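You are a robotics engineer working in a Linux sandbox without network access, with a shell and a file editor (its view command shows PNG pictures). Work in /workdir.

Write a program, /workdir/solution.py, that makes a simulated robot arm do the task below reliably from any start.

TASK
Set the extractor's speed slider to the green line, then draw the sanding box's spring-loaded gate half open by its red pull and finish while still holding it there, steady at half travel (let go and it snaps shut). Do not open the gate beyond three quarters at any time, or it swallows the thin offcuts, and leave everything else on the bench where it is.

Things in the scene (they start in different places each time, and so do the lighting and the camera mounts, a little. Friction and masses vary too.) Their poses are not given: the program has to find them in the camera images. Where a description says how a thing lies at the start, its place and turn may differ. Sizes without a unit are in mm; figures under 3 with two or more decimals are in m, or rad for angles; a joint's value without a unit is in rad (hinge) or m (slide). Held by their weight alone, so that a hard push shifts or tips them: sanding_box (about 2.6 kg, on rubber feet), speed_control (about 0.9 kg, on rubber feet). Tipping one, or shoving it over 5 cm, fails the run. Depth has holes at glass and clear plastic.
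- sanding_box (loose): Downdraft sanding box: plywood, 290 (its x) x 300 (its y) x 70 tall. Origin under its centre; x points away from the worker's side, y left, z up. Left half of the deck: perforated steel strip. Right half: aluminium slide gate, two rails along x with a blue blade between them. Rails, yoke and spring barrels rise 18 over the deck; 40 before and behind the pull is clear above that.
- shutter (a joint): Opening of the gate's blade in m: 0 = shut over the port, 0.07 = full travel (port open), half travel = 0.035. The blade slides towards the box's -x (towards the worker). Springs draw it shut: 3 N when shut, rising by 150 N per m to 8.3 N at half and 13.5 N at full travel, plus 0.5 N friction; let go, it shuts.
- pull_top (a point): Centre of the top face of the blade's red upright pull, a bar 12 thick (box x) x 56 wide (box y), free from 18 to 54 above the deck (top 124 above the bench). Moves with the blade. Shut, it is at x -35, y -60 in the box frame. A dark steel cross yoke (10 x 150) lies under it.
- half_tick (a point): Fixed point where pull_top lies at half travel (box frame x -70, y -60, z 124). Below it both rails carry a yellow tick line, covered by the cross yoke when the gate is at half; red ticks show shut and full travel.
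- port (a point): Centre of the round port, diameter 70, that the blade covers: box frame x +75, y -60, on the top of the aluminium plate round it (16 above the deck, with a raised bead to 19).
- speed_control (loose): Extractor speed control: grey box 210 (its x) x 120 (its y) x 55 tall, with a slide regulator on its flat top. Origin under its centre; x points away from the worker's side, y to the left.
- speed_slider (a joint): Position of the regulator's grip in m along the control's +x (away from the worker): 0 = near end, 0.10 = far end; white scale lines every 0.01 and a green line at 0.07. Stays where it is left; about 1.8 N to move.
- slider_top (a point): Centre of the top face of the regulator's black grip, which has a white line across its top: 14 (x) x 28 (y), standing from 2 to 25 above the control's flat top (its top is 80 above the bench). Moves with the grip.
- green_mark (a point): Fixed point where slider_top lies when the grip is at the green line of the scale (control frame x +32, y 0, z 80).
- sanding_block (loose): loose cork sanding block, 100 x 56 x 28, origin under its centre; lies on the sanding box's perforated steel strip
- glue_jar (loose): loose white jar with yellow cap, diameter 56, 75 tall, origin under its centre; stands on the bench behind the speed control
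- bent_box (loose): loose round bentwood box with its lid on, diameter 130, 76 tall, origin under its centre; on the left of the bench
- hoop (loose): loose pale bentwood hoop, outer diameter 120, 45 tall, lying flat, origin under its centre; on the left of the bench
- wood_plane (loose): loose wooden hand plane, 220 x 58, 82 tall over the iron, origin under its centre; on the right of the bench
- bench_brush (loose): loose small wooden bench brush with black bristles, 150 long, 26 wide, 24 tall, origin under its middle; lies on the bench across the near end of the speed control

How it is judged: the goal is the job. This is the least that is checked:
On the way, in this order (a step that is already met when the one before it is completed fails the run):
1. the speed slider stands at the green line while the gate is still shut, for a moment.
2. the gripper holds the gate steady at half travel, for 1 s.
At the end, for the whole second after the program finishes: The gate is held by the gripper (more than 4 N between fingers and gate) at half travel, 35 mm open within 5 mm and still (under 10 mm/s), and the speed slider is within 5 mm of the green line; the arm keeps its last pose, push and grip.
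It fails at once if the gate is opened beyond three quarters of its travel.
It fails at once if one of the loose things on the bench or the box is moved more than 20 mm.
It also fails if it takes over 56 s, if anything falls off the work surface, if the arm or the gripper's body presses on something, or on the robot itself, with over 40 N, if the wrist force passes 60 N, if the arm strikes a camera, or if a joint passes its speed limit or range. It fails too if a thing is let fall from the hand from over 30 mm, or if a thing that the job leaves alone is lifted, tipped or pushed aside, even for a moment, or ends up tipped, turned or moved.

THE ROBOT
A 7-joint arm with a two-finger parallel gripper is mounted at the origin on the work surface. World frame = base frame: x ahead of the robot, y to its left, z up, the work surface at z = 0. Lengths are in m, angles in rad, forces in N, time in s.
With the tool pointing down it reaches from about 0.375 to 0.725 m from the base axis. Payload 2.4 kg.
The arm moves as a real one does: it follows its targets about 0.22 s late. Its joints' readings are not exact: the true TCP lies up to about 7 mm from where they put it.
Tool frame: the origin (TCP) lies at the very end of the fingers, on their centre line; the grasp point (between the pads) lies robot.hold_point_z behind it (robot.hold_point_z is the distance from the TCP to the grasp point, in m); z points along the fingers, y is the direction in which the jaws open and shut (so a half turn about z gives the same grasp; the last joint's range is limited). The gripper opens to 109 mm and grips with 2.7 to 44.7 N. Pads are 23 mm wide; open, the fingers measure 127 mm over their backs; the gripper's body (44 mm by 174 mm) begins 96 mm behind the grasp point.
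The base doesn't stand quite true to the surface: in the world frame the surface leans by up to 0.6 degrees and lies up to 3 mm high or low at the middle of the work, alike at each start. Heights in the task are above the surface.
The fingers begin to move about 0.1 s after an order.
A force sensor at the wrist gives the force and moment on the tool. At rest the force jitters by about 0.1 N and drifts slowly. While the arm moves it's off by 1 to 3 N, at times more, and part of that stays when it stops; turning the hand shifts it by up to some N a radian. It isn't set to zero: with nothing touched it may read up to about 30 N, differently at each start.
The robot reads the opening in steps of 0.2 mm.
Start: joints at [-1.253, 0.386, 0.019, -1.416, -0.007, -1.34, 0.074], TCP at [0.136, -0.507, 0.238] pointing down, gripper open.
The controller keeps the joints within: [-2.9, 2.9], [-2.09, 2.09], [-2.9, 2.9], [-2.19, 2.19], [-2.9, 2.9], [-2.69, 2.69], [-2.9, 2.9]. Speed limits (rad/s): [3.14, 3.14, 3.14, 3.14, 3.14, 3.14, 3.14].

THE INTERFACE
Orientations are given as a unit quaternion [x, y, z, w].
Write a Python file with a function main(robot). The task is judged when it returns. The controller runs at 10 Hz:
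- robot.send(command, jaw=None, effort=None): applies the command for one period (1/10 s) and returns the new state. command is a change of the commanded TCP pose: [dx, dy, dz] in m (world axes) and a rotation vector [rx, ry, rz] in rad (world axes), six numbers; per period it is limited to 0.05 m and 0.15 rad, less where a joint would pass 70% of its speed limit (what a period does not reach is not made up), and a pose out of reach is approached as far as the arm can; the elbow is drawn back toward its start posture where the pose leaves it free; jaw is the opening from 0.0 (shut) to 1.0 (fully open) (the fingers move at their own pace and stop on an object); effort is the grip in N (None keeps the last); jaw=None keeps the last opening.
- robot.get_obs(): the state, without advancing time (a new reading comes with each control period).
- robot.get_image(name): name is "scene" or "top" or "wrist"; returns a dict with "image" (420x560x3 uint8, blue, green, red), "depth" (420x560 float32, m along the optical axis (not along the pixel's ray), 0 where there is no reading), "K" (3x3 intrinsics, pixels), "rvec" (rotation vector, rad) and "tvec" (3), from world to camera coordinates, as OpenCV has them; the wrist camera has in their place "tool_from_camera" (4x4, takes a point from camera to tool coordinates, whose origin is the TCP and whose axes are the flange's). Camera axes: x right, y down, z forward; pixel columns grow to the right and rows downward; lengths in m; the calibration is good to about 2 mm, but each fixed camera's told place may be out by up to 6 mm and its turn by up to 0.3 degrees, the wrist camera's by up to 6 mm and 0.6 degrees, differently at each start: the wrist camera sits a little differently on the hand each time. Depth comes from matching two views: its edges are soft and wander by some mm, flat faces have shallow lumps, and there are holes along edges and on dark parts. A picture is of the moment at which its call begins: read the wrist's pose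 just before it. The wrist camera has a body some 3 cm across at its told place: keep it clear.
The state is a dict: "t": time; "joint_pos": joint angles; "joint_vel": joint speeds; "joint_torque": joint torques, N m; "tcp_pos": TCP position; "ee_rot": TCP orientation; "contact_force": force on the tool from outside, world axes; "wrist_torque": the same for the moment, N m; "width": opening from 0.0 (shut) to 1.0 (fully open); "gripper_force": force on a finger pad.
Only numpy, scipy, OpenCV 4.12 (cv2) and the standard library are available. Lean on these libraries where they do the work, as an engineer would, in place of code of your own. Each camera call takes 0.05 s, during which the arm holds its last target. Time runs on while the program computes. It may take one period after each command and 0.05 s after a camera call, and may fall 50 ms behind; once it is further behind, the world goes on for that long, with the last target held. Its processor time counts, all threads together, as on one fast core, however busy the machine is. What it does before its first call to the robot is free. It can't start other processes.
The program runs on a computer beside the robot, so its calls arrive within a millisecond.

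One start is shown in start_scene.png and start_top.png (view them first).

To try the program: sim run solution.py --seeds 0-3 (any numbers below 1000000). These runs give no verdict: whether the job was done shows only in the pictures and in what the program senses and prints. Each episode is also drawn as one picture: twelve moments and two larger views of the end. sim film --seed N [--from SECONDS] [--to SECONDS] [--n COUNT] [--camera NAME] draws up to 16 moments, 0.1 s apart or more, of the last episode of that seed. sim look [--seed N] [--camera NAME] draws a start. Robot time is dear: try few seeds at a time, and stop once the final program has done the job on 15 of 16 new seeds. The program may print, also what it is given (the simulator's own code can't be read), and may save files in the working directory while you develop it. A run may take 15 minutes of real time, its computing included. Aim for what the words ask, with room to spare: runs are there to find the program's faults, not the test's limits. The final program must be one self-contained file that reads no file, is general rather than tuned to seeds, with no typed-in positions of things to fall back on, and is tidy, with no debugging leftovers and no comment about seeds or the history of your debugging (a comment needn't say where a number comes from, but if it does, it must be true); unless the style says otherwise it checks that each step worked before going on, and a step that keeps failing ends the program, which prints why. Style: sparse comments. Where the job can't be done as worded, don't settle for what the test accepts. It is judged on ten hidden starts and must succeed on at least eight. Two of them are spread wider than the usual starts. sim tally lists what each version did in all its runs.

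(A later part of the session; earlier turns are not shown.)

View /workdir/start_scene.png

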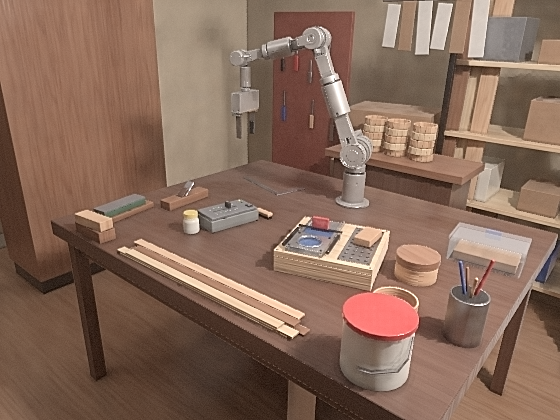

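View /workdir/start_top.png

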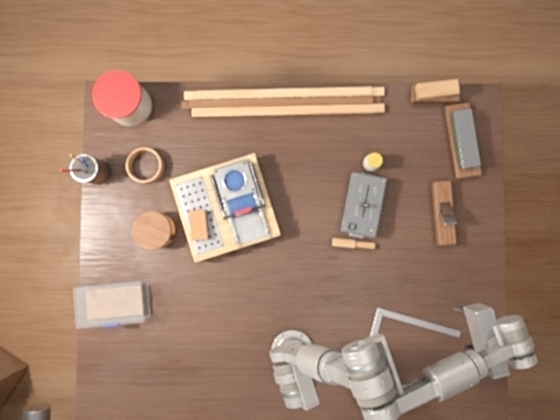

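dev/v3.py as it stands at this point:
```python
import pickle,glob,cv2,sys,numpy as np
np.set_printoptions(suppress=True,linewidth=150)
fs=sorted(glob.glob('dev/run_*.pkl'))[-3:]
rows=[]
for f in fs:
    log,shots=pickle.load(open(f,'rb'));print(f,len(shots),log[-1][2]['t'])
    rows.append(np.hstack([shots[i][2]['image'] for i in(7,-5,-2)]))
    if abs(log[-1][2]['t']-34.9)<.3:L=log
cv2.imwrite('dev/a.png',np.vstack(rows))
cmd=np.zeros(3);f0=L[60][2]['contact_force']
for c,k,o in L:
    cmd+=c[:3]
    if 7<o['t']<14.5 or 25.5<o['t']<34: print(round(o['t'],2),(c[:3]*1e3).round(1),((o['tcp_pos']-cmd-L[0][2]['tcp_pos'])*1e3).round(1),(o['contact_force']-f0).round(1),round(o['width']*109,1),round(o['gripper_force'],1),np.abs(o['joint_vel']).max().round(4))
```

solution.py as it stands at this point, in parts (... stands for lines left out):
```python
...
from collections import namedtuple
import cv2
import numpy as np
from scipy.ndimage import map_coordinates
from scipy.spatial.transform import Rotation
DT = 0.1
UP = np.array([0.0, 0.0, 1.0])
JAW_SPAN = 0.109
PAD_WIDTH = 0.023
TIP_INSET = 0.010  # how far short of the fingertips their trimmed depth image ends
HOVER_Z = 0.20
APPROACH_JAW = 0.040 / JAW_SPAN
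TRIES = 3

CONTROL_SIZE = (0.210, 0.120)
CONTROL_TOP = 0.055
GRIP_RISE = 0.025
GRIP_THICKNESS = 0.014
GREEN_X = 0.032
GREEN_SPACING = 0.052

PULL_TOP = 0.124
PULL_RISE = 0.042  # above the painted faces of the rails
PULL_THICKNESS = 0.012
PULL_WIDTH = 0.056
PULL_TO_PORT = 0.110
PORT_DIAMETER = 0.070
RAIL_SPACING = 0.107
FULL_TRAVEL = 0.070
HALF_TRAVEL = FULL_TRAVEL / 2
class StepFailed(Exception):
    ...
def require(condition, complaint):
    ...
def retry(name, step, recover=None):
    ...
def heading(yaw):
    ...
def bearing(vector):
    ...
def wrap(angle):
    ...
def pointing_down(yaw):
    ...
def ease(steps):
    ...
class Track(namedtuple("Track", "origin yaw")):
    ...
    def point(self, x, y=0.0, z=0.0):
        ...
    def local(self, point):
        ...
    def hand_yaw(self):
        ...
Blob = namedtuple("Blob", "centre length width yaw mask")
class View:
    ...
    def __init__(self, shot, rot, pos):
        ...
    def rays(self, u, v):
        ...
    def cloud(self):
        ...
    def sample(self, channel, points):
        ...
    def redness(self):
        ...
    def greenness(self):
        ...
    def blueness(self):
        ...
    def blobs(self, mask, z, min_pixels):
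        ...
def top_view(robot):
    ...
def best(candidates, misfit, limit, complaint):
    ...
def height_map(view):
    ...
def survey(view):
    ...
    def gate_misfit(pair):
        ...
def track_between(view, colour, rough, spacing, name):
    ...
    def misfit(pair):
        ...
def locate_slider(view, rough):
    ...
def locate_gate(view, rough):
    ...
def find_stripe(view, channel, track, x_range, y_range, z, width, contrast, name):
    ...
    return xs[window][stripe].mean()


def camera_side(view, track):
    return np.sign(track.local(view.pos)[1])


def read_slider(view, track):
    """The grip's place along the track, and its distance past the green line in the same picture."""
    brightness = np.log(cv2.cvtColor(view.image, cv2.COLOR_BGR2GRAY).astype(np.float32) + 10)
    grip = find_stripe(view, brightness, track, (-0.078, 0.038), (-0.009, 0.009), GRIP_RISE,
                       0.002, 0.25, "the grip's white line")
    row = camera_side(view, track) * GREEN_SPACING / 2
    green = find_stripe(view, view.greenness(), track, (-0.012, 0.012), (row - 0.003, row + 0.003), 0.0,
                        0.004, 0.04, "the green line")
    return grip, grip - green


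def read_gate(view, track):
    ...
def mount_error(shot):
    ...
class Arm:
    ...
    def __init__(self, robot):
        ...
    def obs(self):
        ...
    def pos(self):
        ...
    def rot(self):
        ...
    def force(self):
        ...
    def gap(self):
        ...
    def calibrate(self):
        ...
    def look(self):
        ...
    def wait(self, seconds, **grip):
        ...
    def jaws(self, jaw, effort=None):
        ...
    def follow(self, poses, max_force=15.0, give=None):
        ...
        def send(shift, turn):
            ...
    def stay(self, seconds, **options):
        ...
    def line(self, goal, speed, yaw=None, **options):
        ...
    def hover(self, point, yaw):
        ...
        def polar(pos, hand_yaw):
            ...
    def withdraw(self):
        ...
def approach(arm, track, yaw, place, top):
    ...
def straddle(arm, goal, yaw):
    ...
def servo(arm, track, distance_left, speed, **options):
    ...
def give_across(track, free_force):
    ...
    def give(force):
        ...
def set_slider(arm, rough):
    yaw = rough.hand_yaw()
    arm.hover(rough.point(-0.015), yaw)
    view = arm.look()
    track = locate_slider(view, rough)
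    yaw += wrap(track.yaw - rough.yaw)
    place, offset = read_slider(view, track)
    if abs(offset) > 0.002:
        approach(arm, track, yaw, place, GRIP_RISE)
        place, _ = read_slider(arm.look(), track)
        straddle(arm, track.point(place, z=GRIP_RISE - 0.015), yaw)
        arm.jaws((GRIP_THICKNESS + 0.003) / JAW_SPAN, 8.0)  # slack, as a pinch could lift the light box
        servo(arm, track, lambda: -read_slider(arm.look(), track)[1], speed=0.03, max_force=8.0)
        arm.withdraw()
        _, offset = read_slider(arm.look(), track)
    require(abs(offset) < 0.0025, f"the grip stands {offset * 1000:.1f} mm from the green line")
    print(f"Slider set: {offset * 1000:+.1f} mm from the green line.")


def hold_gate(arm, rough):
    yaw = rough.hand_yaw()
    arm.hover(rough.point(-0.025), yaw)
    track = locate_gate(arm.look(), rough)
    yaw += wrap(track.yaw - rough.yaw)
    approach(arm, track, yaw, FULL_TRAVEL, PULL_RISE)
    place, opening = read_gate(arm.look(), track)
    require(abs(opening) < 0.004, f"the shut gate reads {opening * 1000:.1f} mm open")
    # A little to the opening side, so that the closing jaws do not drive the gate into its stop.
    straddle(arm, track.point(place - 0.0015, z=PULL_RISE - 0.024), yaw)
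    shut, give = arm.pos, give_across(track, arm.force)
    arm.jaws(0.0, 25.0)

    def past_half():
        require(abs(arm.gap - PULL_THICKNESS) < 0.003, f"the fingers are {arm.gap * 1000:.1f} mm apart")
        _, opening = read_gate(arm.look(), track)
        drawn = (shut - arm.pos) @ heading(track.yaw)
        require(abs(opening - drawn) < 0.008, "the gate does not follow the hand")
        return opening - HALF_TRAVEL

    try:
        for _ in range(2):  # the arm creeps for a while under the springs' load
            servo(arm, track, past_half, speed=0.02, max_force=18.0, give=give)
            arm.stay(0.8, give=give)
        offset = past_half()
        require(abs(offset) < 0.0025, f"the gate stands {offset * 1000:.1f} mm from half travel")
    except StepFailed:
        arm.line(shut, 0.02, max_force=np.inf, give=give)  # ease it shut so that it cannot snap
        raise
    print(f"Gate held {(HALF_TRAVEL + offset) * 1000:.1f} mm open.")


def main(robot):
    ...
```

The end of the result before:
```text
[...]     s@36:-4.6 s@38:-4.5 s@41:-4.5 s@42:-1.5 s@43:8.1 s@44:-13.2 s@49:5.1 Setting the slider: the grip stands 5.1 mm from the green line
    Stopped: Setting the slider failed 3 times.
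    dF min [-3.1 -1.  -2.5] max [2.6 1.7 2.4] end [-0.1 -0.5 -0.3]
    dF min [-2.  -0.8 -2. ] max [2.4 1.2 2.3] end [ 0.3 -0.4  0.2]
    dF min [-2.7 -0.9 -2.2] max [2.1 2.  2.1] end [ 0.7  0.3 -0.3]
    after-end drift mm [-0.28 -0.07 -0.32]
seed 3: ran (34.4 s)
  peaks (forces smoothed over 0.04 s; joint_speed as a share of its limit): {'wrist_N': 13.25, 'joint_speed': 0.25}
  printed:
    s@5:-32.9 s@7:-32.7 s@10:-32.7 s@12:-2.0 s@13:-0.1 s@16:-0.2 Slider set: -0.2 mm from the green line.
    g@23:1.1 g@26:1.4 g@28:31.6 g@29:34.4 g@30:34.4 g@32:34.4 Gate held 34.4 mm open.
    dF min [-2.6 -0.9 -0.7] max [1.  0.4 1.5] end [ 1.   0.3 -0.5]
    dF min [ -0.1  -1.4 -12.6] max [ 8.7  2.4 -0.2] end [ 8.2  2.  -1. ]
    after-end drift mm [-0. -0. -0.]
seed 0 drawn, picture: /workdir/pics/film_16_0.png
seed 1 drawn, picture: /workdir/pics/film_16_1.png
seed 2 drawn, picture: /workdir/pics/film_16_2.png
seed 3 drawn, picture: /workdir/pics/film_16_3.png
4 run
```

```bash
cd /workdir; cat > dev/v3.py <<'E'
import pickle,glob,cv2,sys,numpy as np
np.set_printoptions(suppress=True,linewidth=150)
fs=sorted(glob.glob('dev/run_*.pkl'))[-4:]
rows=[]
for f in fs:
    log,shots=pickle.load(open(f,'rb'));print(f,len(shots),log[-1][2]['t'])
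    rows.append(np.hstack([cv2.resize(shots[i][2]['image'][180:350,210:350],None,fx=2,fy=2) for i in(5,6,7,8,9)]))
    if log[-1][2]['t']<36:L=log
cv2.imwrite('dev/a.png',np.vstack(rows))
cmd=np.zeros(3);f0=None
for c,k,o in L:
    cmd+=c[:3]
    if 24.8<o['t']<31:
        if f0 is None:f0=o['contact_force']
        print(round(o['t'],2),(c[:3]*1e3).round(2),((o['tcp_pos']-cmd-L[0][2]['tcp_pos'])*1e3).round(1),(o['contact_force']-f0).round(1),round(o['width']*109,1),round(o['gripper_force'],1),o['joint_pos'].round(3))
E
python3 dev/v3.py
```

View /workdir/dev/a.png

```text
dev/run_1799219556758.pkl 18 33.05
dev/run_1799219572122.pkl 26 49.2083
dev/run_1799219572251.pkl 26 51.1167
dev/run_1799219573771.pkl 26 51.85
24.9 [0. 0. 0.] [-2.9 -1.4  1.5] [0. 0. 0.] 40.1 0.0 [-0.311  0.469 -0.082 -1.697  0.045 -0.977  0.892]
25.0 [0. 0. 0.] [-3.  -1.3  1.3] [-0.1 -0.  -0. ] 40.1 0.0 [-0.313  0.469 -0.08  -1.698  0.043 -0.977  0.893]
25.1 [0. 0. 0.] [-3.  -1.3  1. ] [-0.   0.2  0.1] 40.1 0.0 [-0.314  0.469 -0.078 -1.698  0.042 -0.976  0.894]
25.2 [0. 0. 0.] [-3.  -1.3  0.8] [-0.2  0.1  0. ] 40.1 0.0 [-0.315  0.469 -0.076 -1.699  0.041 -0.976  0.895]
25.3 [0. 0. 0.] [-3.1 -1.3  0.6] [-0.1  0.1 -0. ] 40.1 0.0 [-0.317  0.469 -0.074 -1.699  0.04  -0.976  0.896]
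25.4 [0. 0. 0.] [-3.1 -1.3  0.5] [-0.1  0.  -0.1] 40.1 0.0 [-0.318  0.469 -0.072 -1.699  0.039 -0.976  0.897]
25.5 [0. 0. 0.] [-3.2 -1.3  0.3] [-0.2 -0.2 -0.2] 30.8 0.0 [-0.319  0.469 -0.07  -1.7    0.038 -0.976  0.898]
25.6 [0. 0. 0.] [-3.2 -1.2  0.2] [-0.2 -0.1 -0.3] 16.9 0.0 [-0.32   0.469 -0.068 -1.7    0.037 -0.976  0.899]
25.7 [0. 0. 0.] [-2.  -0.9  0.2] [ 1.7 -0.2 -3.5] 11.9 25.0 [-0.321  0.469 -0.066 -1.7    0.038 -0.973  0.901]
25.8 [0. 0. 0.] [-2.  -0.9  0.2] [ 2.4 -0.4 -5.1] 11.9 25.0 [-0.322  0.468 -0.065 -1.701  0.037 -0.973  0.902]
25.9 [0. 0. 0.] [-2.  -0.9  0.3] [ 3.1 -0.7 -7. ] 11.9 25.0 [-0.323  0.468 -0.063 -1.701  0.036 -0.973  0.902]
26.05 [-0.25 -0.08 -0.14] [-2.  -0.9  0.5] [ 3.9 -1.1 -9.9] 11.9 25.0 [-0.325  0.467 -0.061 -1.702  0.034 -0.973  0.903]
26.15 [-0.73 -0.23 -0.18] [-1.7 -0.8  0.6] [  4.3  -0.7 -10.9] 11.9 25.0 [-0.326  0.467 -0.06  -1.702  0.033 -0.973  0.903]
26.25 [-1.19 -0.35 -0.2 ] [-1.1 -0.6  0.8] [  4.4  -1.1 -11.7] 11.9 25.0 [-0.327  0.466 -0.059 -1.704  0.033 -0.973  0.903]
26.35 [-1.62 -0.47 -0.21] [-0.5 -0.4  1.1] [  4.6  -1.3 -12.6] 11.9 25.0 [-0.329  0.465 -0.059 -1.706  0.032 -0.973  0.903]
26.45 [-2.   -0.58 -0.23] [ 0.4 -0.1  1.3] [  5.   -1.  -12.6] 11.9 25.0 [-0.331  0.463 -0.058 -1.709  0.032 -0.972  0.902]
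26.55 [-2.31 -0.67 -0.23] [1.3 0.2 1.5] [  4.8  -1.1 -12.2] 11.9 25.0 [-0.333  0.461 -0.057 -1.712  0.032 -0.97   0.9  ]
26.65 [-2.56 -0.74 -0.22] [2.2 0.5 1.7] [  4.8  -0.9 -11.9] 11.9 25.0 [-0.335  0.458 -0.057 -1.717  0.032 -0.967  0.898]
26.75 [-2.73 -0.78 -0.22] [3.  0.7 1.9] [  5.7  -0.5 -10.9] 11.9 25.0 [-0.338  0.455 -0.057 -1.722  0.032 -0.964  0.895]
26.85 [-2.81 -0.8  -0.2 ] [3.7 0.9 2.1] [  6.   -0.1 -10.6] 11.9 25.0 [-0.34   0.451 -0.057 -1.728  0.032 -0.961  0.892]
26.95 [-2.81 -0.79 -0.19] [4.2 1.1 2.2] [  6.3  -0.  -10. ] 11.9 25.0 [-0.343  0.448 -0.057 -1.734  0.032 -0.958  0.889]
27.05 [-2.73 -0.77 -0.18] [4.6 1.3 2.4] [ 6.7  0.  -9.1] 11.9 24.9 [-0.346  0.444 -0.057 -1.74   0.032 -0.955  0.885]
27.15 [-2.56 -0.72 -0.16] [4.8 1.3 2.5] [ 6.6  0.1 -8.9] 11.9 24.9 [-0.35   0.441 -0.057 -1.746  0.032 -0.952  0.882]
27.25 [-2.31 -0.65 -0.16] [4.8 1.4 2.7] [ 6.9  0.9 -8.5] 11.9 24.9 [-0.353  0.437 -0.057 -1.752  0.032 -0.949  0.878]
27.35 [-2.   -0.55 -0.15] [4.6 1.3 2.8] [ 7.1  0.9 -7.5] 11.9 24.9 [-0.355  0.434 -0.057 -1.758  0.032 -0.946  0.875]
27.45 [-1.62 -0.45 -0.13] [4.2 1.3 2.9] [ 7.5  0.9 -7.5] 11.9 25.0 [-0.358  0.431 -0.057 -1.763  0.032 -0.943  0.872]
27.55 [-1.19 -0.33 -0.13] [3.7 1.1 3. ] [ 7.5  1.  -7.4] 11.9 25.0 [-0.36   0.428 -0.057 -1.767  0.032 -0.941  0.87 ]
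27.65 [-0.73 -0.2  -0.13] [3.  0.9 3.1] [ 7.8  0.6 -6.5] 11.9 25.0 [-0.362  0.426 -0.057 -1.771  0.033 -0.939  0.868]
27.75 [-0.25 -0.08 -0.11] [2.1 0.7 3.2] [ 7.7  1.  -5.6] 11.9 25.0 [-0.364  0.424 -0.057 -1.774  0.033 -0.938  0.866]
27.85 [ 0.   -0.   -0.09] [1.3 0.5 3.3] [ 8.   1.2 -5.3] 11.9 25.0 [-0.365  0.423 -0.057 -1.776  0.033 -0.937  0.865]
27.95 [ 0.   -0.   -0.09] [0.9 0.4 3.4] [ 8.   1.5 -4.8] 11.9 25.0 [-0.366  0.423 -0.056 -1.777  0.033 -0.937  0.865]
28.05 [ 0.    0.   -0.08] [0.8 0.4 3.4] [ 7.9  1.5 -4.4] 11.9 25.0 [-0.366  0.422 -0.056 -1.777  0.033 -0.936  0.864]
28.15 [ 0.    0.   -0.07] [0.8 0.4 3.5] [ 8.   1.4 -3.8] 11.9 25.0 [-0.367  0.422 -0.055 -1.777  0.033 -0.936  0.864]
28.25 [0. 0. 0.] [0.8 0.4 3.5] [ 8.   1.2 -3.5] 11.9 25.0 [-0.367  0.422 -0.055 -1.778  0.032 -0.936  0.864]
28.4 [-0.81 -0.22 -0.05] [1.6 0.6 3.6] [ 8.   1.4 -3.4] 11.9 25.0 [-0.368  0.422 -0.054 -1.778  0.032 -0.936  0.865]
28.5 [-1.63 -0.45 -0.05] [3.  1.  3.6] [ 8.3  1.7 -3.4] 11.9 25.0 [-0.369  0.421 -0.054 -1.779  0.032 -0.935  0.864]
28.6 [-0.81 -0.22 -0.05] [3.1 1.  3.6] [ 8.3  1.6 -3.3] 11.9 25.0 [-0.37   0.42  -0.053 -1.78   0.032 -0.934  0.864]
28.7 [ 0.    0.   -0.05] [2.2 0.8 3.7] [ 8.2  2.1 -3.3] 11.9 25.0 [-0.371  0.419 -0.053 -1.782  0.032 -0.933  0.862]
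28.8 [ 0.    0.   -0.05] [1.7 0.6 3.7] [ 8.2  1.8 -2.8] 11.9 25.0 [-0.372  0.418 -0.053 -1.784  0.032 -0.933  0.862]
28.9 [ 0.    0.   -0.04] [1.5 0.6 3.7] [ 8.5  2.  -2.7] 11.9 25.0 [-0.373  0.418 -0.053 -1.785  0.032 -0.932  0.861]
29.0 [ 0.    0.   -0.03] [1.4 0.5 3.8] [ 8.5  2.1 -2.8] 11.9 25.0 [-0.373  0.417 -0.052 -1.785  0.032 -0.932  0.861]
29.1 [0. 0. 0.] [1.3 0.5 3.8] [ 8.4  2.  -2.5] 11.9 25.0 [-0.373  0.417 -0.052 -1.785  0.031 -0.932  0.862]
29.25 [ 0.    0.   -0.03] [1.3 0.5 3.8] [ 8.4  2.3 -2.4] 11.9 25.0 [-0.374  0.417 -0.051 -1.785  0.031 -0.932  0.862]
29.35 [ 0.    0.   -0.03] [1.3 0.5 3.8] [ 8.5  2.1 -2.4] 11.9 25.0 [-0.374  0.417 -0.051 -1.785  0.031 -0.932  0.862]
29.45 [ 0.    0.   -0.03] [1.3 0.5 3.9] [ 8.4  2.1 -2.2] 11.9 25.0 [-0.374  0.417 -0.051 -1.785  0.031 -0.932  0.862]
29.55 [ 0.    0.   -0.02] [1.3 0.5 3.9] [ 8.5  1.9 -2.2] 11.9 25.0 [-0.375  0.417 -0.05  -1.786  0.031 -0.932  0.862]
29.65 [ 0.    0.   -0.02] [1.3 0.5 3.9] [ 8.4  1.9 -2.1] 11.9 25.0 [-0.375  0.417 -0.05  -1.786  0.03  -0.932  0.862]
29.75 [ 0.    0.   -0.02] [1.3 0.5 3.9] [ 8.6  2.1 -1.5] 11.9 25.0 [-0.375  0.417 -0.05  -1.786  0.03  -0.932  0.862]
29.85 [ 0.    0.   -0.01] [1.3 0.5 3.9] [ 8.5  2.3 -1.6] 11.9 25.0 [-0.375  0.417 -0.049 -1.786  0.03  -0.932  0.862]
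29.95 [ 0.    0.   -0.01] [1.3 0.5 3.9] [ 8.3  2.2 -1.7] 11.9 25.0 [-0.376  0.416 -0.049 -1.786  0.03  -0.932  0.863]
30.05 [ 0.    0.   -0.01] [1.3 0.5 3.9] [ 8.2  1.9 -1.6] 11.9 25.0 [-0.376  0.416 -0.049 -1.786  0.03  -0.932  0.863]
30.15 [ 0.    0.   -0.01] [1.3 0.5 4. ] [ 8.1  2.3 -1.5] 11.9 25.0 [-0.376  0.416 -0.048 -1.786  0.029 -0.932  0.863]
30.25 [ 0.    0.   -0.01] [1.3 0.5 4. ] [ 8.2  2.3 -1.4] 11.9 25.0 [-0.376  0.416 -0.048 -1.786  0.029 -0.932  0.863]
30.35 [ 0.    0.   -0.01] [1.3 0.5 4. ] [ 8.2  2.1 -1.1] 11.9 25.0 [-0.377  0.416 -0.048 -1.786  0.029 -0.932  0.863]
30.45 [0. 0. 0.] [1.3 0.5 4. ] [ 8.2  2.1 -1.2] 11.9 25.0 [-0.377  0.416 -0.047 -1.786  0.029 -0.932  0.863]
30.6 [ 0.    0.   -0.01] [1.3 0.5 4. ] [ 8.   2.1 -0.9] 11.9 25.0 [-0.377  0.416 -0.047 -1.786  0.029 -0.932  0.864]
30.7 [0. 0. 0.] [1.3 0.5 4. ] [ 8.2  2.2 -1.1] 11.9 25.0 [-0.377  0.416 -0.047 -1.786  0.029 -0.932  0.864]
30.8 [ 0.  0. -0.] [1.3 0.5 4. ] [ 8.3  2.4 -1.3] 11.9 25.0 [-0.377  0.416 -0.047 -1.786  0.029 -0.932  0.864]
30.9 [ 0.  0. -0.] [1.3 0.5 4. ] [ 8.2  2.3 -1. ] 11.9 25.0 [-0.377  0.416 -0.046 -1.786  0.028 -0.932  0.864]
```

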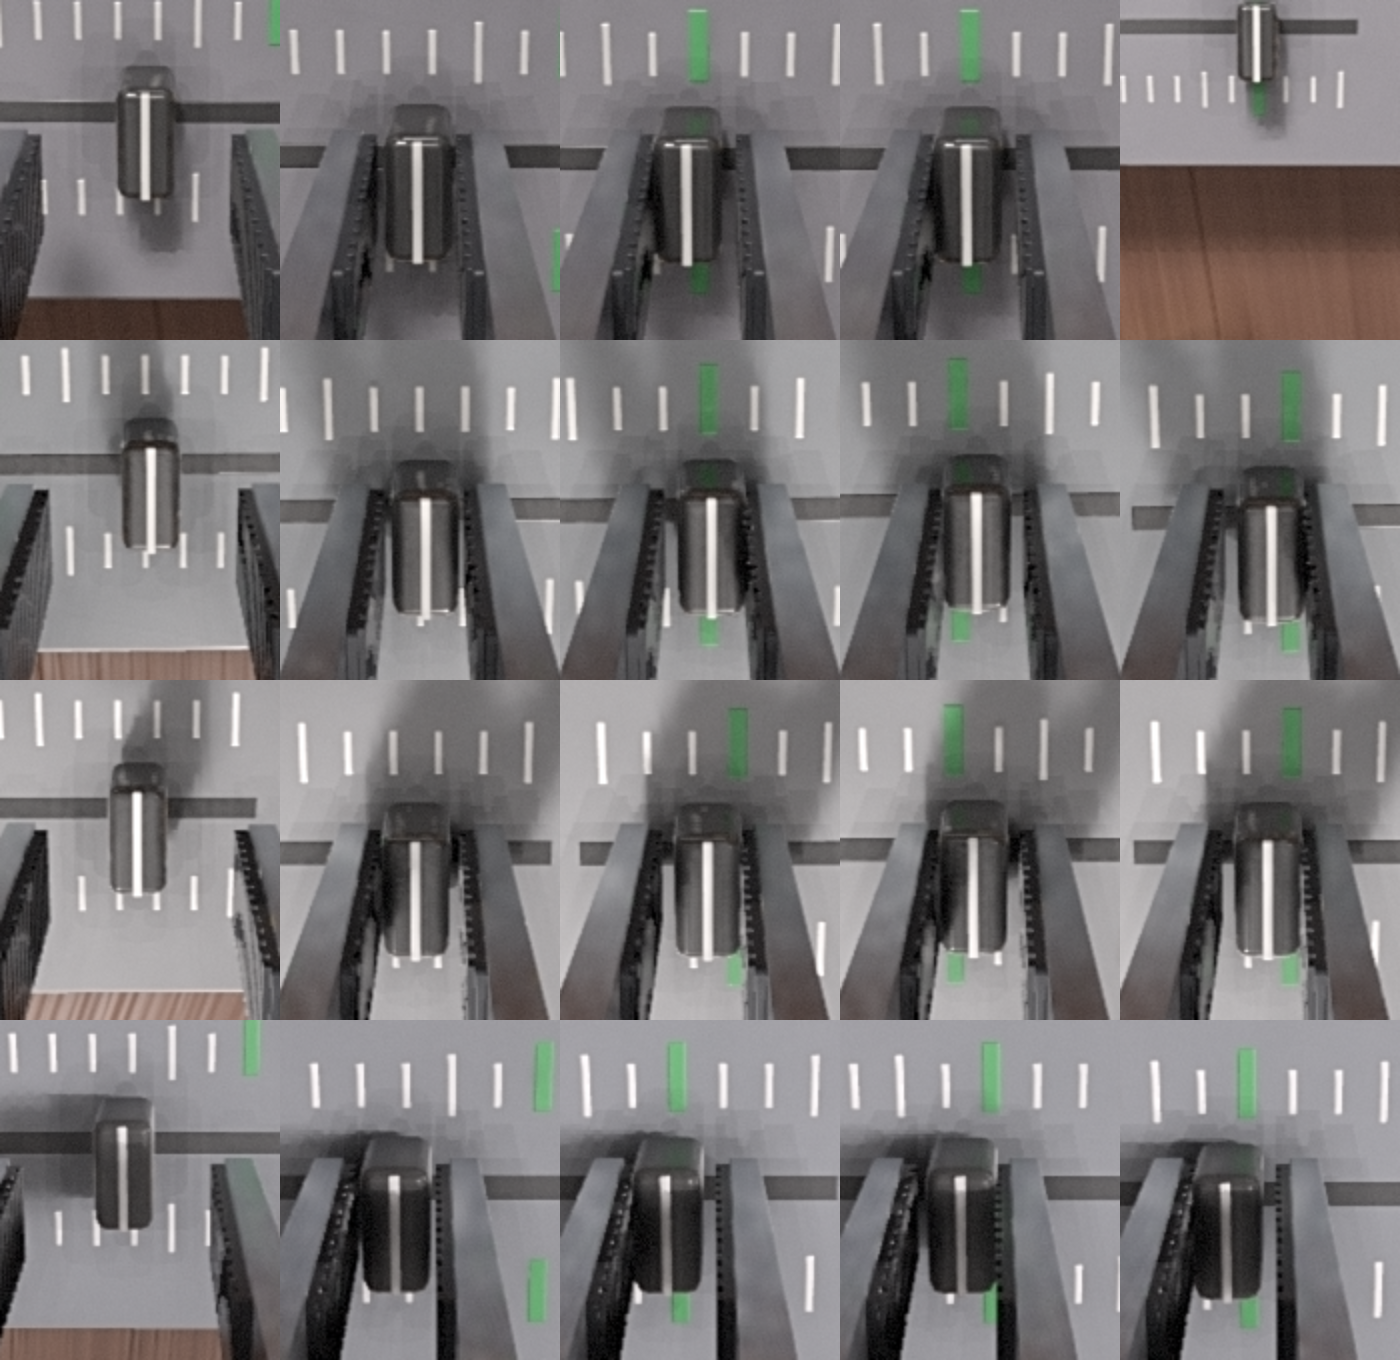

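```bash
cd /workdir; python3 - <<'E'
s=open('solution.py').read()
def rep(a,b):
    global s
    assert s.count(a)==1,a
    s=s.replace(a,b)
rep('def read_slider(view, track):','def read_slider(view, track, search=SLIDER_RANGE):')
rep('''    brightness = np.log(cv2.cvtColor(view.image, cv2.COLOR_BGR2GRAY).astype(np.float32) + 10)
    grip = find_stripe(view, brightness, track, (-0.078, 0.038), (-0.009, 0.009), GRIP_RISE,
                       0.002, 0.25, "the grip's white line")''','''    brightness = cv2.cvtColor(view.image, cv2.COLOR_BGR2GRAY).astype(np.float32)
    grip = find_stripe(view, brightness, track, search, (-0.009, 0.009), GRIP_RISE, 0.002, 25, "the grip's white line")''')
rep('GREEN_X = 0.032\n','GREEN_X = 0.032\nSLIDER_RANGE = (-0.078, 0.038)  # from the green line, with a margin\n')
rep('''    place, offset = read_slider(view, track)
    if abs''','''    place, offset = read_slider(view, track)

    def read_under_hand():
        hand = track.local(arm.pos)[0]
        return read_slider(arm.look(), track, (hand - 0.005, hand + 0.005))

    if abs''')
rep('place, _ = read_slider(arm.look(), track)','place, _ = read_under_hand()')
rep('lambda: -read_slider(arm.look(), track)[1]','lambda: -read_under_hand()[1]')
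rep('0.00002 *','0.00006 *')
rep('''    arm.jaws(0.0, 25.0)
''','''    arm.wait(DT, jaw=0.0, effort=20.0)
''')
rep('''    try:
        for _ in range(2):''','''    try:
        arm.stay(0.5, give=give)
        for _ in range(2):''')
open('solution.py','w').write(s)
E
cat > dev/t7.py <<'E'
import sys;sys.path.insert(0,'/workdir')
from solution import *
import pickle,glob
for f in sorted(glob.glob('dev/run_*.pkl')):
    log,shots=pickle.load(open(f,'rb'));e=mount_error(shots[1][2])
    class R:
        def get_image(s,n):return shots[0][2]
    a,b=survey(top_view(R()));tr=None;out=[]
    for n,o,sh in shots[4:]:
        T=sh['tool_from_camera'];Rm=Rotation.from_quat(o['ee_rot']).as_matrix()
        v=View(sh,Rm@T[:3,:3],o['tcp_pos']+Rm@(T[:3,3]-e))
        if np.linalg.norm((o['tcp_pos']-a.origin)[:2])>.1: 
            if o['width']>.9: 
                g=locate_gate(v,b); out.append('G')
            else: out.append(round(read_gate(v,g)[1]*1e3,1))
            continue
        if o['width']>.9: tr=locate_slider(v,a); out.append(round(read_slider(v,tr)[1]*1e3,1))
        else:
            h=tr.local(o['tcp_pos'])[0];r=read_slider(v,tr,(h-.005,h+.005));out.append(f'{r[1]*1e3:.1f}({(r[0]-h)*1e3:.1f})')
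    print(*out)
E
python3 dev/t7.py; cat solution.py dev/tail.py > dev/spy.py; sim run dev/spy.py --seeds 1-4
```

```text
-45.2 -45.2(0.6) -45.3(-0.2) 0.6(-0.2) 1.0 G G G G
-31.4 -31.8(0.5) -31.5(-0.1) 1.3(-0.1) 1.3(-0.1) 1.2(-0.1) 1.1(-0.2) 1.4 G G G G
-42.0 -41.9(-0.4) -41.2(0.1) 1.4(0.1) 2.0(0.1) 1.7(0.1) 1.7(0.1) 1.9 G -0.5 0.6 34.2 35.0 35.5 35.2
-33.0 -32.8(1.3) -32.8(0.3) -1.8(-1.7) -0.0(-1.7) -0.2 G 1.1 1.4 31.6 34.4 34.4 34.4 34.6
-41.7 -41.8(-1.0) -41.9(-0.1) -0.9(-1.2) -4.6(1.6) 4.1(-1.2) 4.8 4.6 4.6(-1.2) 4.7(-0.5) -6.4(1.6) 4.4(-1.2) 5.2(1.8) -1.6 G -0.4 0.6 34.0 34.7 35.2 35.2 35.2
-45.1 -45.2(1.1) -45.2(0.8) 6.6(-1.6) -4.8(1.3) 5.2(-1.6) -4.7 -4.7 -4.7(0.1) -4.6(-0.1) -1.7(-1.6) -4.6(1.3) 5.2(-1.6) -4.5 -4.6 -4.4(0.3) -4.4(-0.2) -1.5(-1.6) 0.3(-1.6) -4.7(1.3) 5.3 5.1
-31.4 -31.5(0.6) -31.7(0.1) -1.1(-1.5) -5.8(1.4) -3.4(-1.6) -5.2 -5.0 -5.1(0.1) -5.0(0.3) -1.9(-1.6) -5.3(1.4) -3.1(-1.5) -5.2 -4.9 -5.1(0.0) -5.2(0.3) -2.0(-1.6) 0.3(-1.6) -5.4(1.4) -3.7 -3.7
seed 1: stopped at 7.60 s: the program stopped with an error, or used up its computing time (7.6 s)
  peaks (forces smoothed over 0.04 s; joint_speed as a share of its limit): {'wrist_N': 0.71, 'joint_speed': 0.18}
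  printed:
    Traceback (most recent call last):
      File "/workdir/dev/spy.py", line 508, in main
        SP=Spy(robot);_main(SP)
                      ~~~~~^^^^
      File "/workdir/dev/spy.py", line 487, in main
        retry("Setting the slider", lambda: set_slider(arm, slider), arm.withdraw)
        ~~~~~^^^^^^^^^^^^^^^^^^^^^^^^^^^^^^^^^^^^^^^^^^^^^^^^^^^^^^^^^^^^^^^^^^^^^
      File "/workdir/dev/spy.py", line 49, in retry
        return step()
      File "/workdir/dev/spy.py", line 487, in <lambda>
        retry("Setting the slider", lambda: set_slider(arm, slider), arm.withdraw)
                                            ~~~~~~~~~~^^^^^^^^^^^^^
      File "/workdir/dev/spy.py", line 439, in set_slider
        place, _ = read_under_hand()
                   ~~~~~~~~~~~~~~~^^
      File "/workdir/dev/spy.py", line 435, in read_under_hand
        return read_slider(arm.look(), track, (hand - 0.005, hand + 0.005))
    TypeError: _w.<locals>.g() takes 2 positional arguments but 3 were given
    s@5:-31.4 
seed 2: stopped at 7.40 s: the program stopped with an error, or used up its computing time (7.4 s)
  peaks (forces smoothed over 0.04 s; joint_speed as a share of its limit): {'wrist_N': 0.65, 'joint_speed': 0.22}
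  printed:
    Traceback (most recent call last):
      File "/workdir/dev/spy.py", line 508, in main
        SP=Spy(robot);_main(SP)
                      ~~~~~^^^^
      File "/workdir/dev/spy.py", line 487, in main
        retry("Setting the slider", lambda: set_slider(arm, slider), arm.withdraw)
        ~~~~~^^^^^^^^^^^^^^^^^^^^^^^^^^^^^^^^^^^^^^^^^^^^^^^^^^^^^^^^^^^^^^^^^^^^^
      File "/workdir/dev/spy.py", line 49, in retry
        return step()
      File "/workdir/dev/spy.py", line 487, in <lambda>
        retry("Setting the slider", lambda: set_slider(arm, slider), arm.withdraw)
                                            ~~~~~~~~~~^^^^^^^^^^^^^
      File "/workdir/dev/spy.py", line 439, in set_slider
        place, _ = read_under_hand()
                   ~~~~~~~~~~~~~~~^^
      File "/workdir/dev/spy.py", line 435, in read_under_hand
        return read_slider(arm.look(), track, (hand - 0.005, hand + 0.005))
    TypeError: _w.<locals>.g() takes 2 positional arguments but 3 were given
    s@5:-45.1 
seed 3: stopped at 7.30 s: the program stopped with an error, or used up its computing time (7.3 s)
  peaks (forces smoothed over 0.04 s; joint_speed as a share of its limit): {'wrist_N': 0.72, 'joint_speed': 0.18}
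  printed:
    Traceback (most recent call last):
      File "/workdir/dev/spy.py", line 508, in main
        SP=Spy(robot);_main(SP)
                      ~~~~~^^^^
      File "/workdir/dev/spy.py", line 487, in main
        retry("Setting the slider", lambda: set_slider(arm, slider), arm.withdraw)
        ~~~~~^^^^^^^^^^^^^^^^^^^^^^^^^^^^^^^^^^^^^^^^^^^^^^^^^^^^^^^^^^^^^^^^^^^^^
      File "/workdir/dev/spy.py", line 49, in retry
        return step()
      File "/workdir/dev/spy.py", line 487, in <lambda>
        retry("Setting the slider", lambda: set_slider(arm, slider), arm.withdraw)
                                            ~~~~~~~~~~^^^^^^^^^^^^^
      File "/workdir/dev/spy.py", line 439, in set_slider
        place, _ = read_under_hand()
                   ~~~~~~~~~~~~~~~^^
      File "/workdir/dev/spy.py", line 435, in read_under_hand
        return read_slider(arm.look(), track, (hand - 0.005, hand + 0.005))
    TypeError: _w.<locals>.g() takes 2 positional arguments but 3 were given
    s@5:-33.0 
seed 4: stopped at 5.50 s: the program stopped with an error, or used up its computing time (5.5 s)
  peaks (forces smoothed over 0.04 s; joint_speed as a share of its limit): {'wrist_N': 0.78, 'joint_speed': 0.35}
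  printed:
    Traceback (most recent call last):
      File "/workdir/dev/spy.py", line 508, in main
        SP=Spy(robot);_main(SP)
                      ~~~~~^^^^
      File "/workdir/dev/spy.py", line 487, in main
        retry("Setting the slider", lambda: set_slider(arm, slider), arm.withdraw)
        ~~~~~^^^^^^^^^^^^^^^^^^^^^^^^^^^^^^^^^^^^^^^^^^^^^^^^^^^^^^^^^^^^^^^^^^^^^
      File "/workdir/dev/spy.py", line 49, in retry
        return step()
      File "/workdir/dev/spy.py", line 487, in <lambda>
        retry("Setting the slider", lambda: set_slider(arm, slider), arm.withdraw)
                                            ~~~~~~~~~~^^^^^^^^^^^^^
      File "/workdir/dev/spy.py", line 439, in set_slider
        place, _ = read_under_hand()
                   ~~~~~~~~~~~~~~~^^
      File "/workdir/dev/spy.py", line 435, in read_under_hand
        return read_slider(arm.look(), track, (hand - 0.005, hand + 0.005))
    TypeError: _w.<locals>.g() takes 2 positional arguments but 3 were given
    s@3:-47.2 
seed 1 drawn, picture: /workdir/pics/film_20_1.png
seed 2 drawn, picture: /workdir/pics/film_20_2.png
seed 3 drawn, picture: /workdir/pics/film_20_3.png
seed 4 drawn, picture: /workdir/pics/film_20_4.png
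4 run
```

```bash
cd /workdir; sed -i 's/def g(v,t):/def g(*a):/; s/r=f(v,t)/r=f(*a)/' dev/tail.py; cat solution.py dev/tail.py > dev/spy.py; sim run dev/spy.py --seeds 1-4
```

```text
seed 1: ran (35.4 s)
  peaks (forces smoothed over 0.04 s; joint_speed as a share of its limit): {'wrist_N': 8.75, 'joint_speed': 0.25}
  printed:
    s@5:-31.4 s@8:-31.7 s@11:-31.8 s@13:-1.1 s@14:-0.1 s@17:-0.1 Slider set: -0.1 mm from the green line.
    g@23:0.4 g@27:1.1 g@29:32.3 g@30:34.6 g@32:34.6 g@33:34.6 Gate held 34.6 mm open.
    dF min [-2.5 -1.6 -0.3] max [0.3 0.3 2.4] end [ 0.3  0.3 -0.2]
    dF min [-0.  -0.2 -3.6] max [8.6 2.9 1.9] end [ 8.2  2.2 -0.7]
    after-end drift mm [-0.01 -0.   -0.  ]
seed 2: ran (34.1 s)
  peaks (forces smoothed over 0.04 s; joint_speed as a share of its limit): {'wrist_N': 8.77, 'joint_speed': 0.22}
  printed:
    s@5:-45.1 s@7:-45.4 s@10:-45.2 s@12:-1.7 s@13:-0.2 s@16:0.0 Slider set: +0.0 mm from the green line.
    g@22:0.2 g@26:2.0 g@28:30.1 g@29:34.4 g@30:34.5 g@32:34.6 Gate held 34.6 mm open.
    dF min [-2.8 -0.9 -0.3] max [0.3 0.6 2.5] end [ 0.3  0.  -0.3]
    dF min [-0.  -1.8 -1.5] max [9.  1.6 7.7] end [8.8 1.1 1. ]
    after-end drift mm [-0.01 -0.   -0.  ]
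seed 3: ran (35.0 s)
  peaks (forces smoothed over 0.04 s; joint_speed as a share of its limit): {'wrist_N': 8.59, 'joint_speed': 0.25}
  printed:
    s@5:-33.0 s@7:-32.7 s@10:-32.6 s@12:-2.0 s@13:-0.4 s@16:-0.2 Slider set: -0.2 mm from the green line.
    g@23:1.1 g@26:2.0 g@29:32.2 g@30:34.7 g@31:34.7 g@32:34.7 Gate held 34.7 mm open.
    dF min [-2.6 -0.9 -0.7] max [1.  0.4 1.5] end [ 1.   0.3 -0.5]
    dF min [-0.1 -0.7 -7.7] max [8.7 3.2 5.1] end [ 8.5  2.4 -0.8]
    after-end drift mm [-0. -0.  0.]
seed 4: ran (34.4 s)
  peaks (forces smoothed over 0.04 s; joint_speed as a share of its limit): {'wrist_N': 9.07, 'joint_speed': 0.35}
  printed:
    s@3:-47.2 s@6:-47.2 s@8:-47.1 s@10:-1.1 s@11:-0.0 s@14:-0.2 Slider set: -0.2 mm from the green line.
    g@22:0.2 g@26:1.2 g@28:32.6 g@29:34.6 g@30:34.9 g@32:34.9 Gate held 34.9 mm open.
    dF min [-2.8 -1.2 -1.5] max [0.2 1.1 0.9] end [-0.6 -0.  -0.5]
    dF min [-0.1 -0.2 -3.7] max [8.5 2.8 8. ] end [ 8.3  2.4 -1.9]
    after-end drift mm [ 0.   -0.    0.01]
seed 1 drawn, picture: /workdir/pics/film_24_1.png
seed 2 drawn, picture: /workdir/pics/film_24_2.png
seed 3 drawn, picture: /workdir/pics/film_24_3.png
seed 4 drawn, picture: /workdir/pics/film_24_4.png
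4 run
```

View /workdir/pics/film_24_2.png

```bash
cd /workdir; cat > dev/t8.py <<'E'
import sys;sys.path.insert(0,'/workdir')
from solution import *
import pickle,glob
def run(shots,fn):
    S=[(n,o,dict(sh,image=np.clip(fn(sh['image'].astype(float)),0,255).astype('u1'))) for n,o,sh in shots]
    e=mount_error(S[1][2])
    class R:
        def get_image(s,n):return S[0][2]
    a,b=survey(top_view(R()));out=[]
    for n,o,sh in S[4:]:
        T=sh['tool_from_camera'];Rm=Rotation.from_quat(o['ee_rot']).as_matrix()
        v=View(sh,Rm@T[:3,:3],o['tcp_pos']+Rm@(T[:3,3]-e))
        if np.linalg.norm((o['tcp_pos']-a.origin)[:2])>.1: 
            if o['width']>.9: g=locate_gate(v,b); out.append(g.yaw*.05)
            else: out.append(read_gate(v,g)[1])
        elif o['width']>.9:
            if not out: tr=locate_slider(v,a)
            out+=[read_slider(v,tr)[1],tr.yaw*.05]
        else:
            h=tr.local(o['tcp_pos'])[0];out.append(read_slider(v,tr,(h-.005,h+.005))[1])
    return np.array(out)
rng=np.random.default_rng(0)
V=dict(dark=lambda i:i*.55,bright=lambda i:i*1.35,warm=lambda i:i*[.85,1,1.13],cool=lambda i:i*[1.15,1,.87],haze=lambda i:i*.72+65,noise=lambda i:i+rng.normal(0,6,i.shape))
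for f in sorted(glob.glob('dev/run_*.pkl'))[-int(sys.argv[1]):]:
    log,shots=pickle.load(open(f,'rb'));ref=run(shots,lambda i:i);o=[]
    for k,fn in V.items():
        try:o.append(f'{k}:{np.abs(run(shots,fn)-ref).max()*1e3:.1f}')
        except StepFailed as x:o.append(f'{k}:FAIL({x})')
    print(*o)
E
python3 dev/t8.py 7
```

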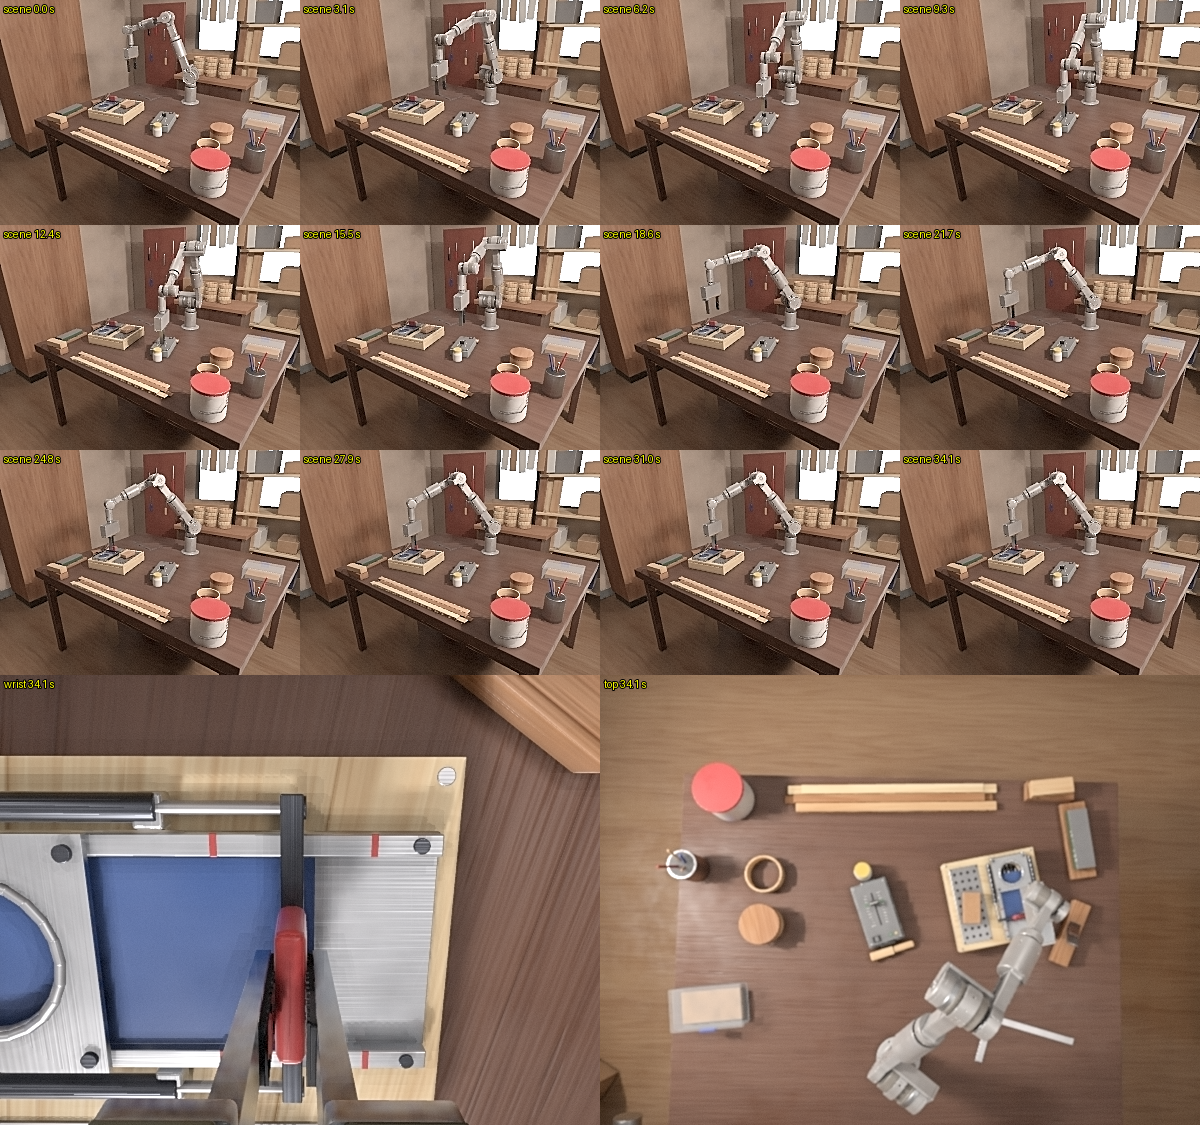

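```text
dark:0.1 bright:0.3 warm:0.1 cool:FAIL(no gate in the top view) haze:FAIL(no gate in the top view) noise:FAIL(cannot see the green line)
dark:0.3 bright:0.4 warm:FAIL(no gate in the top view) cool:FAIL(no gate in the top view) haze:FAIL(no gate in the top view) noise:0.3
dark:0.4 bright:0.3 warm:FAIL(no gate in the top view) cool:FAIL(no gate in the top view) haze:FAIL(no gate in the top view) noise:0.3
dark:0.1 bright:0.1 warm:FAIL(no gate in the top view) cool:FAIL(no gate in the top view) haze:FAIL(no gate in the top view) noise:FAIL(cannot see the green line)
dark:0.3 bright:0.2 warm:FAIL(no gate in the top view) cool:FAIL(no gate in the top view) haze:FAIL(no gate in the top view) noise:FAIL(cannot see the green line)
dark:0.2 bright:0.6 warm:FAIL(no gate in the top view) cool:FAIL(no gate in the top view) haze:FAIL(no gate in the top view) noise:FAIL(cannot see both green lines)
dark:0.1 bright:FAIL(no gate in the top view) warm:FAIL(no gate in the top view) cool:FAIL(no gate in the top view) haze:FAIL(no gate in the top view) noise:FAIL(cannot see the green line)
```

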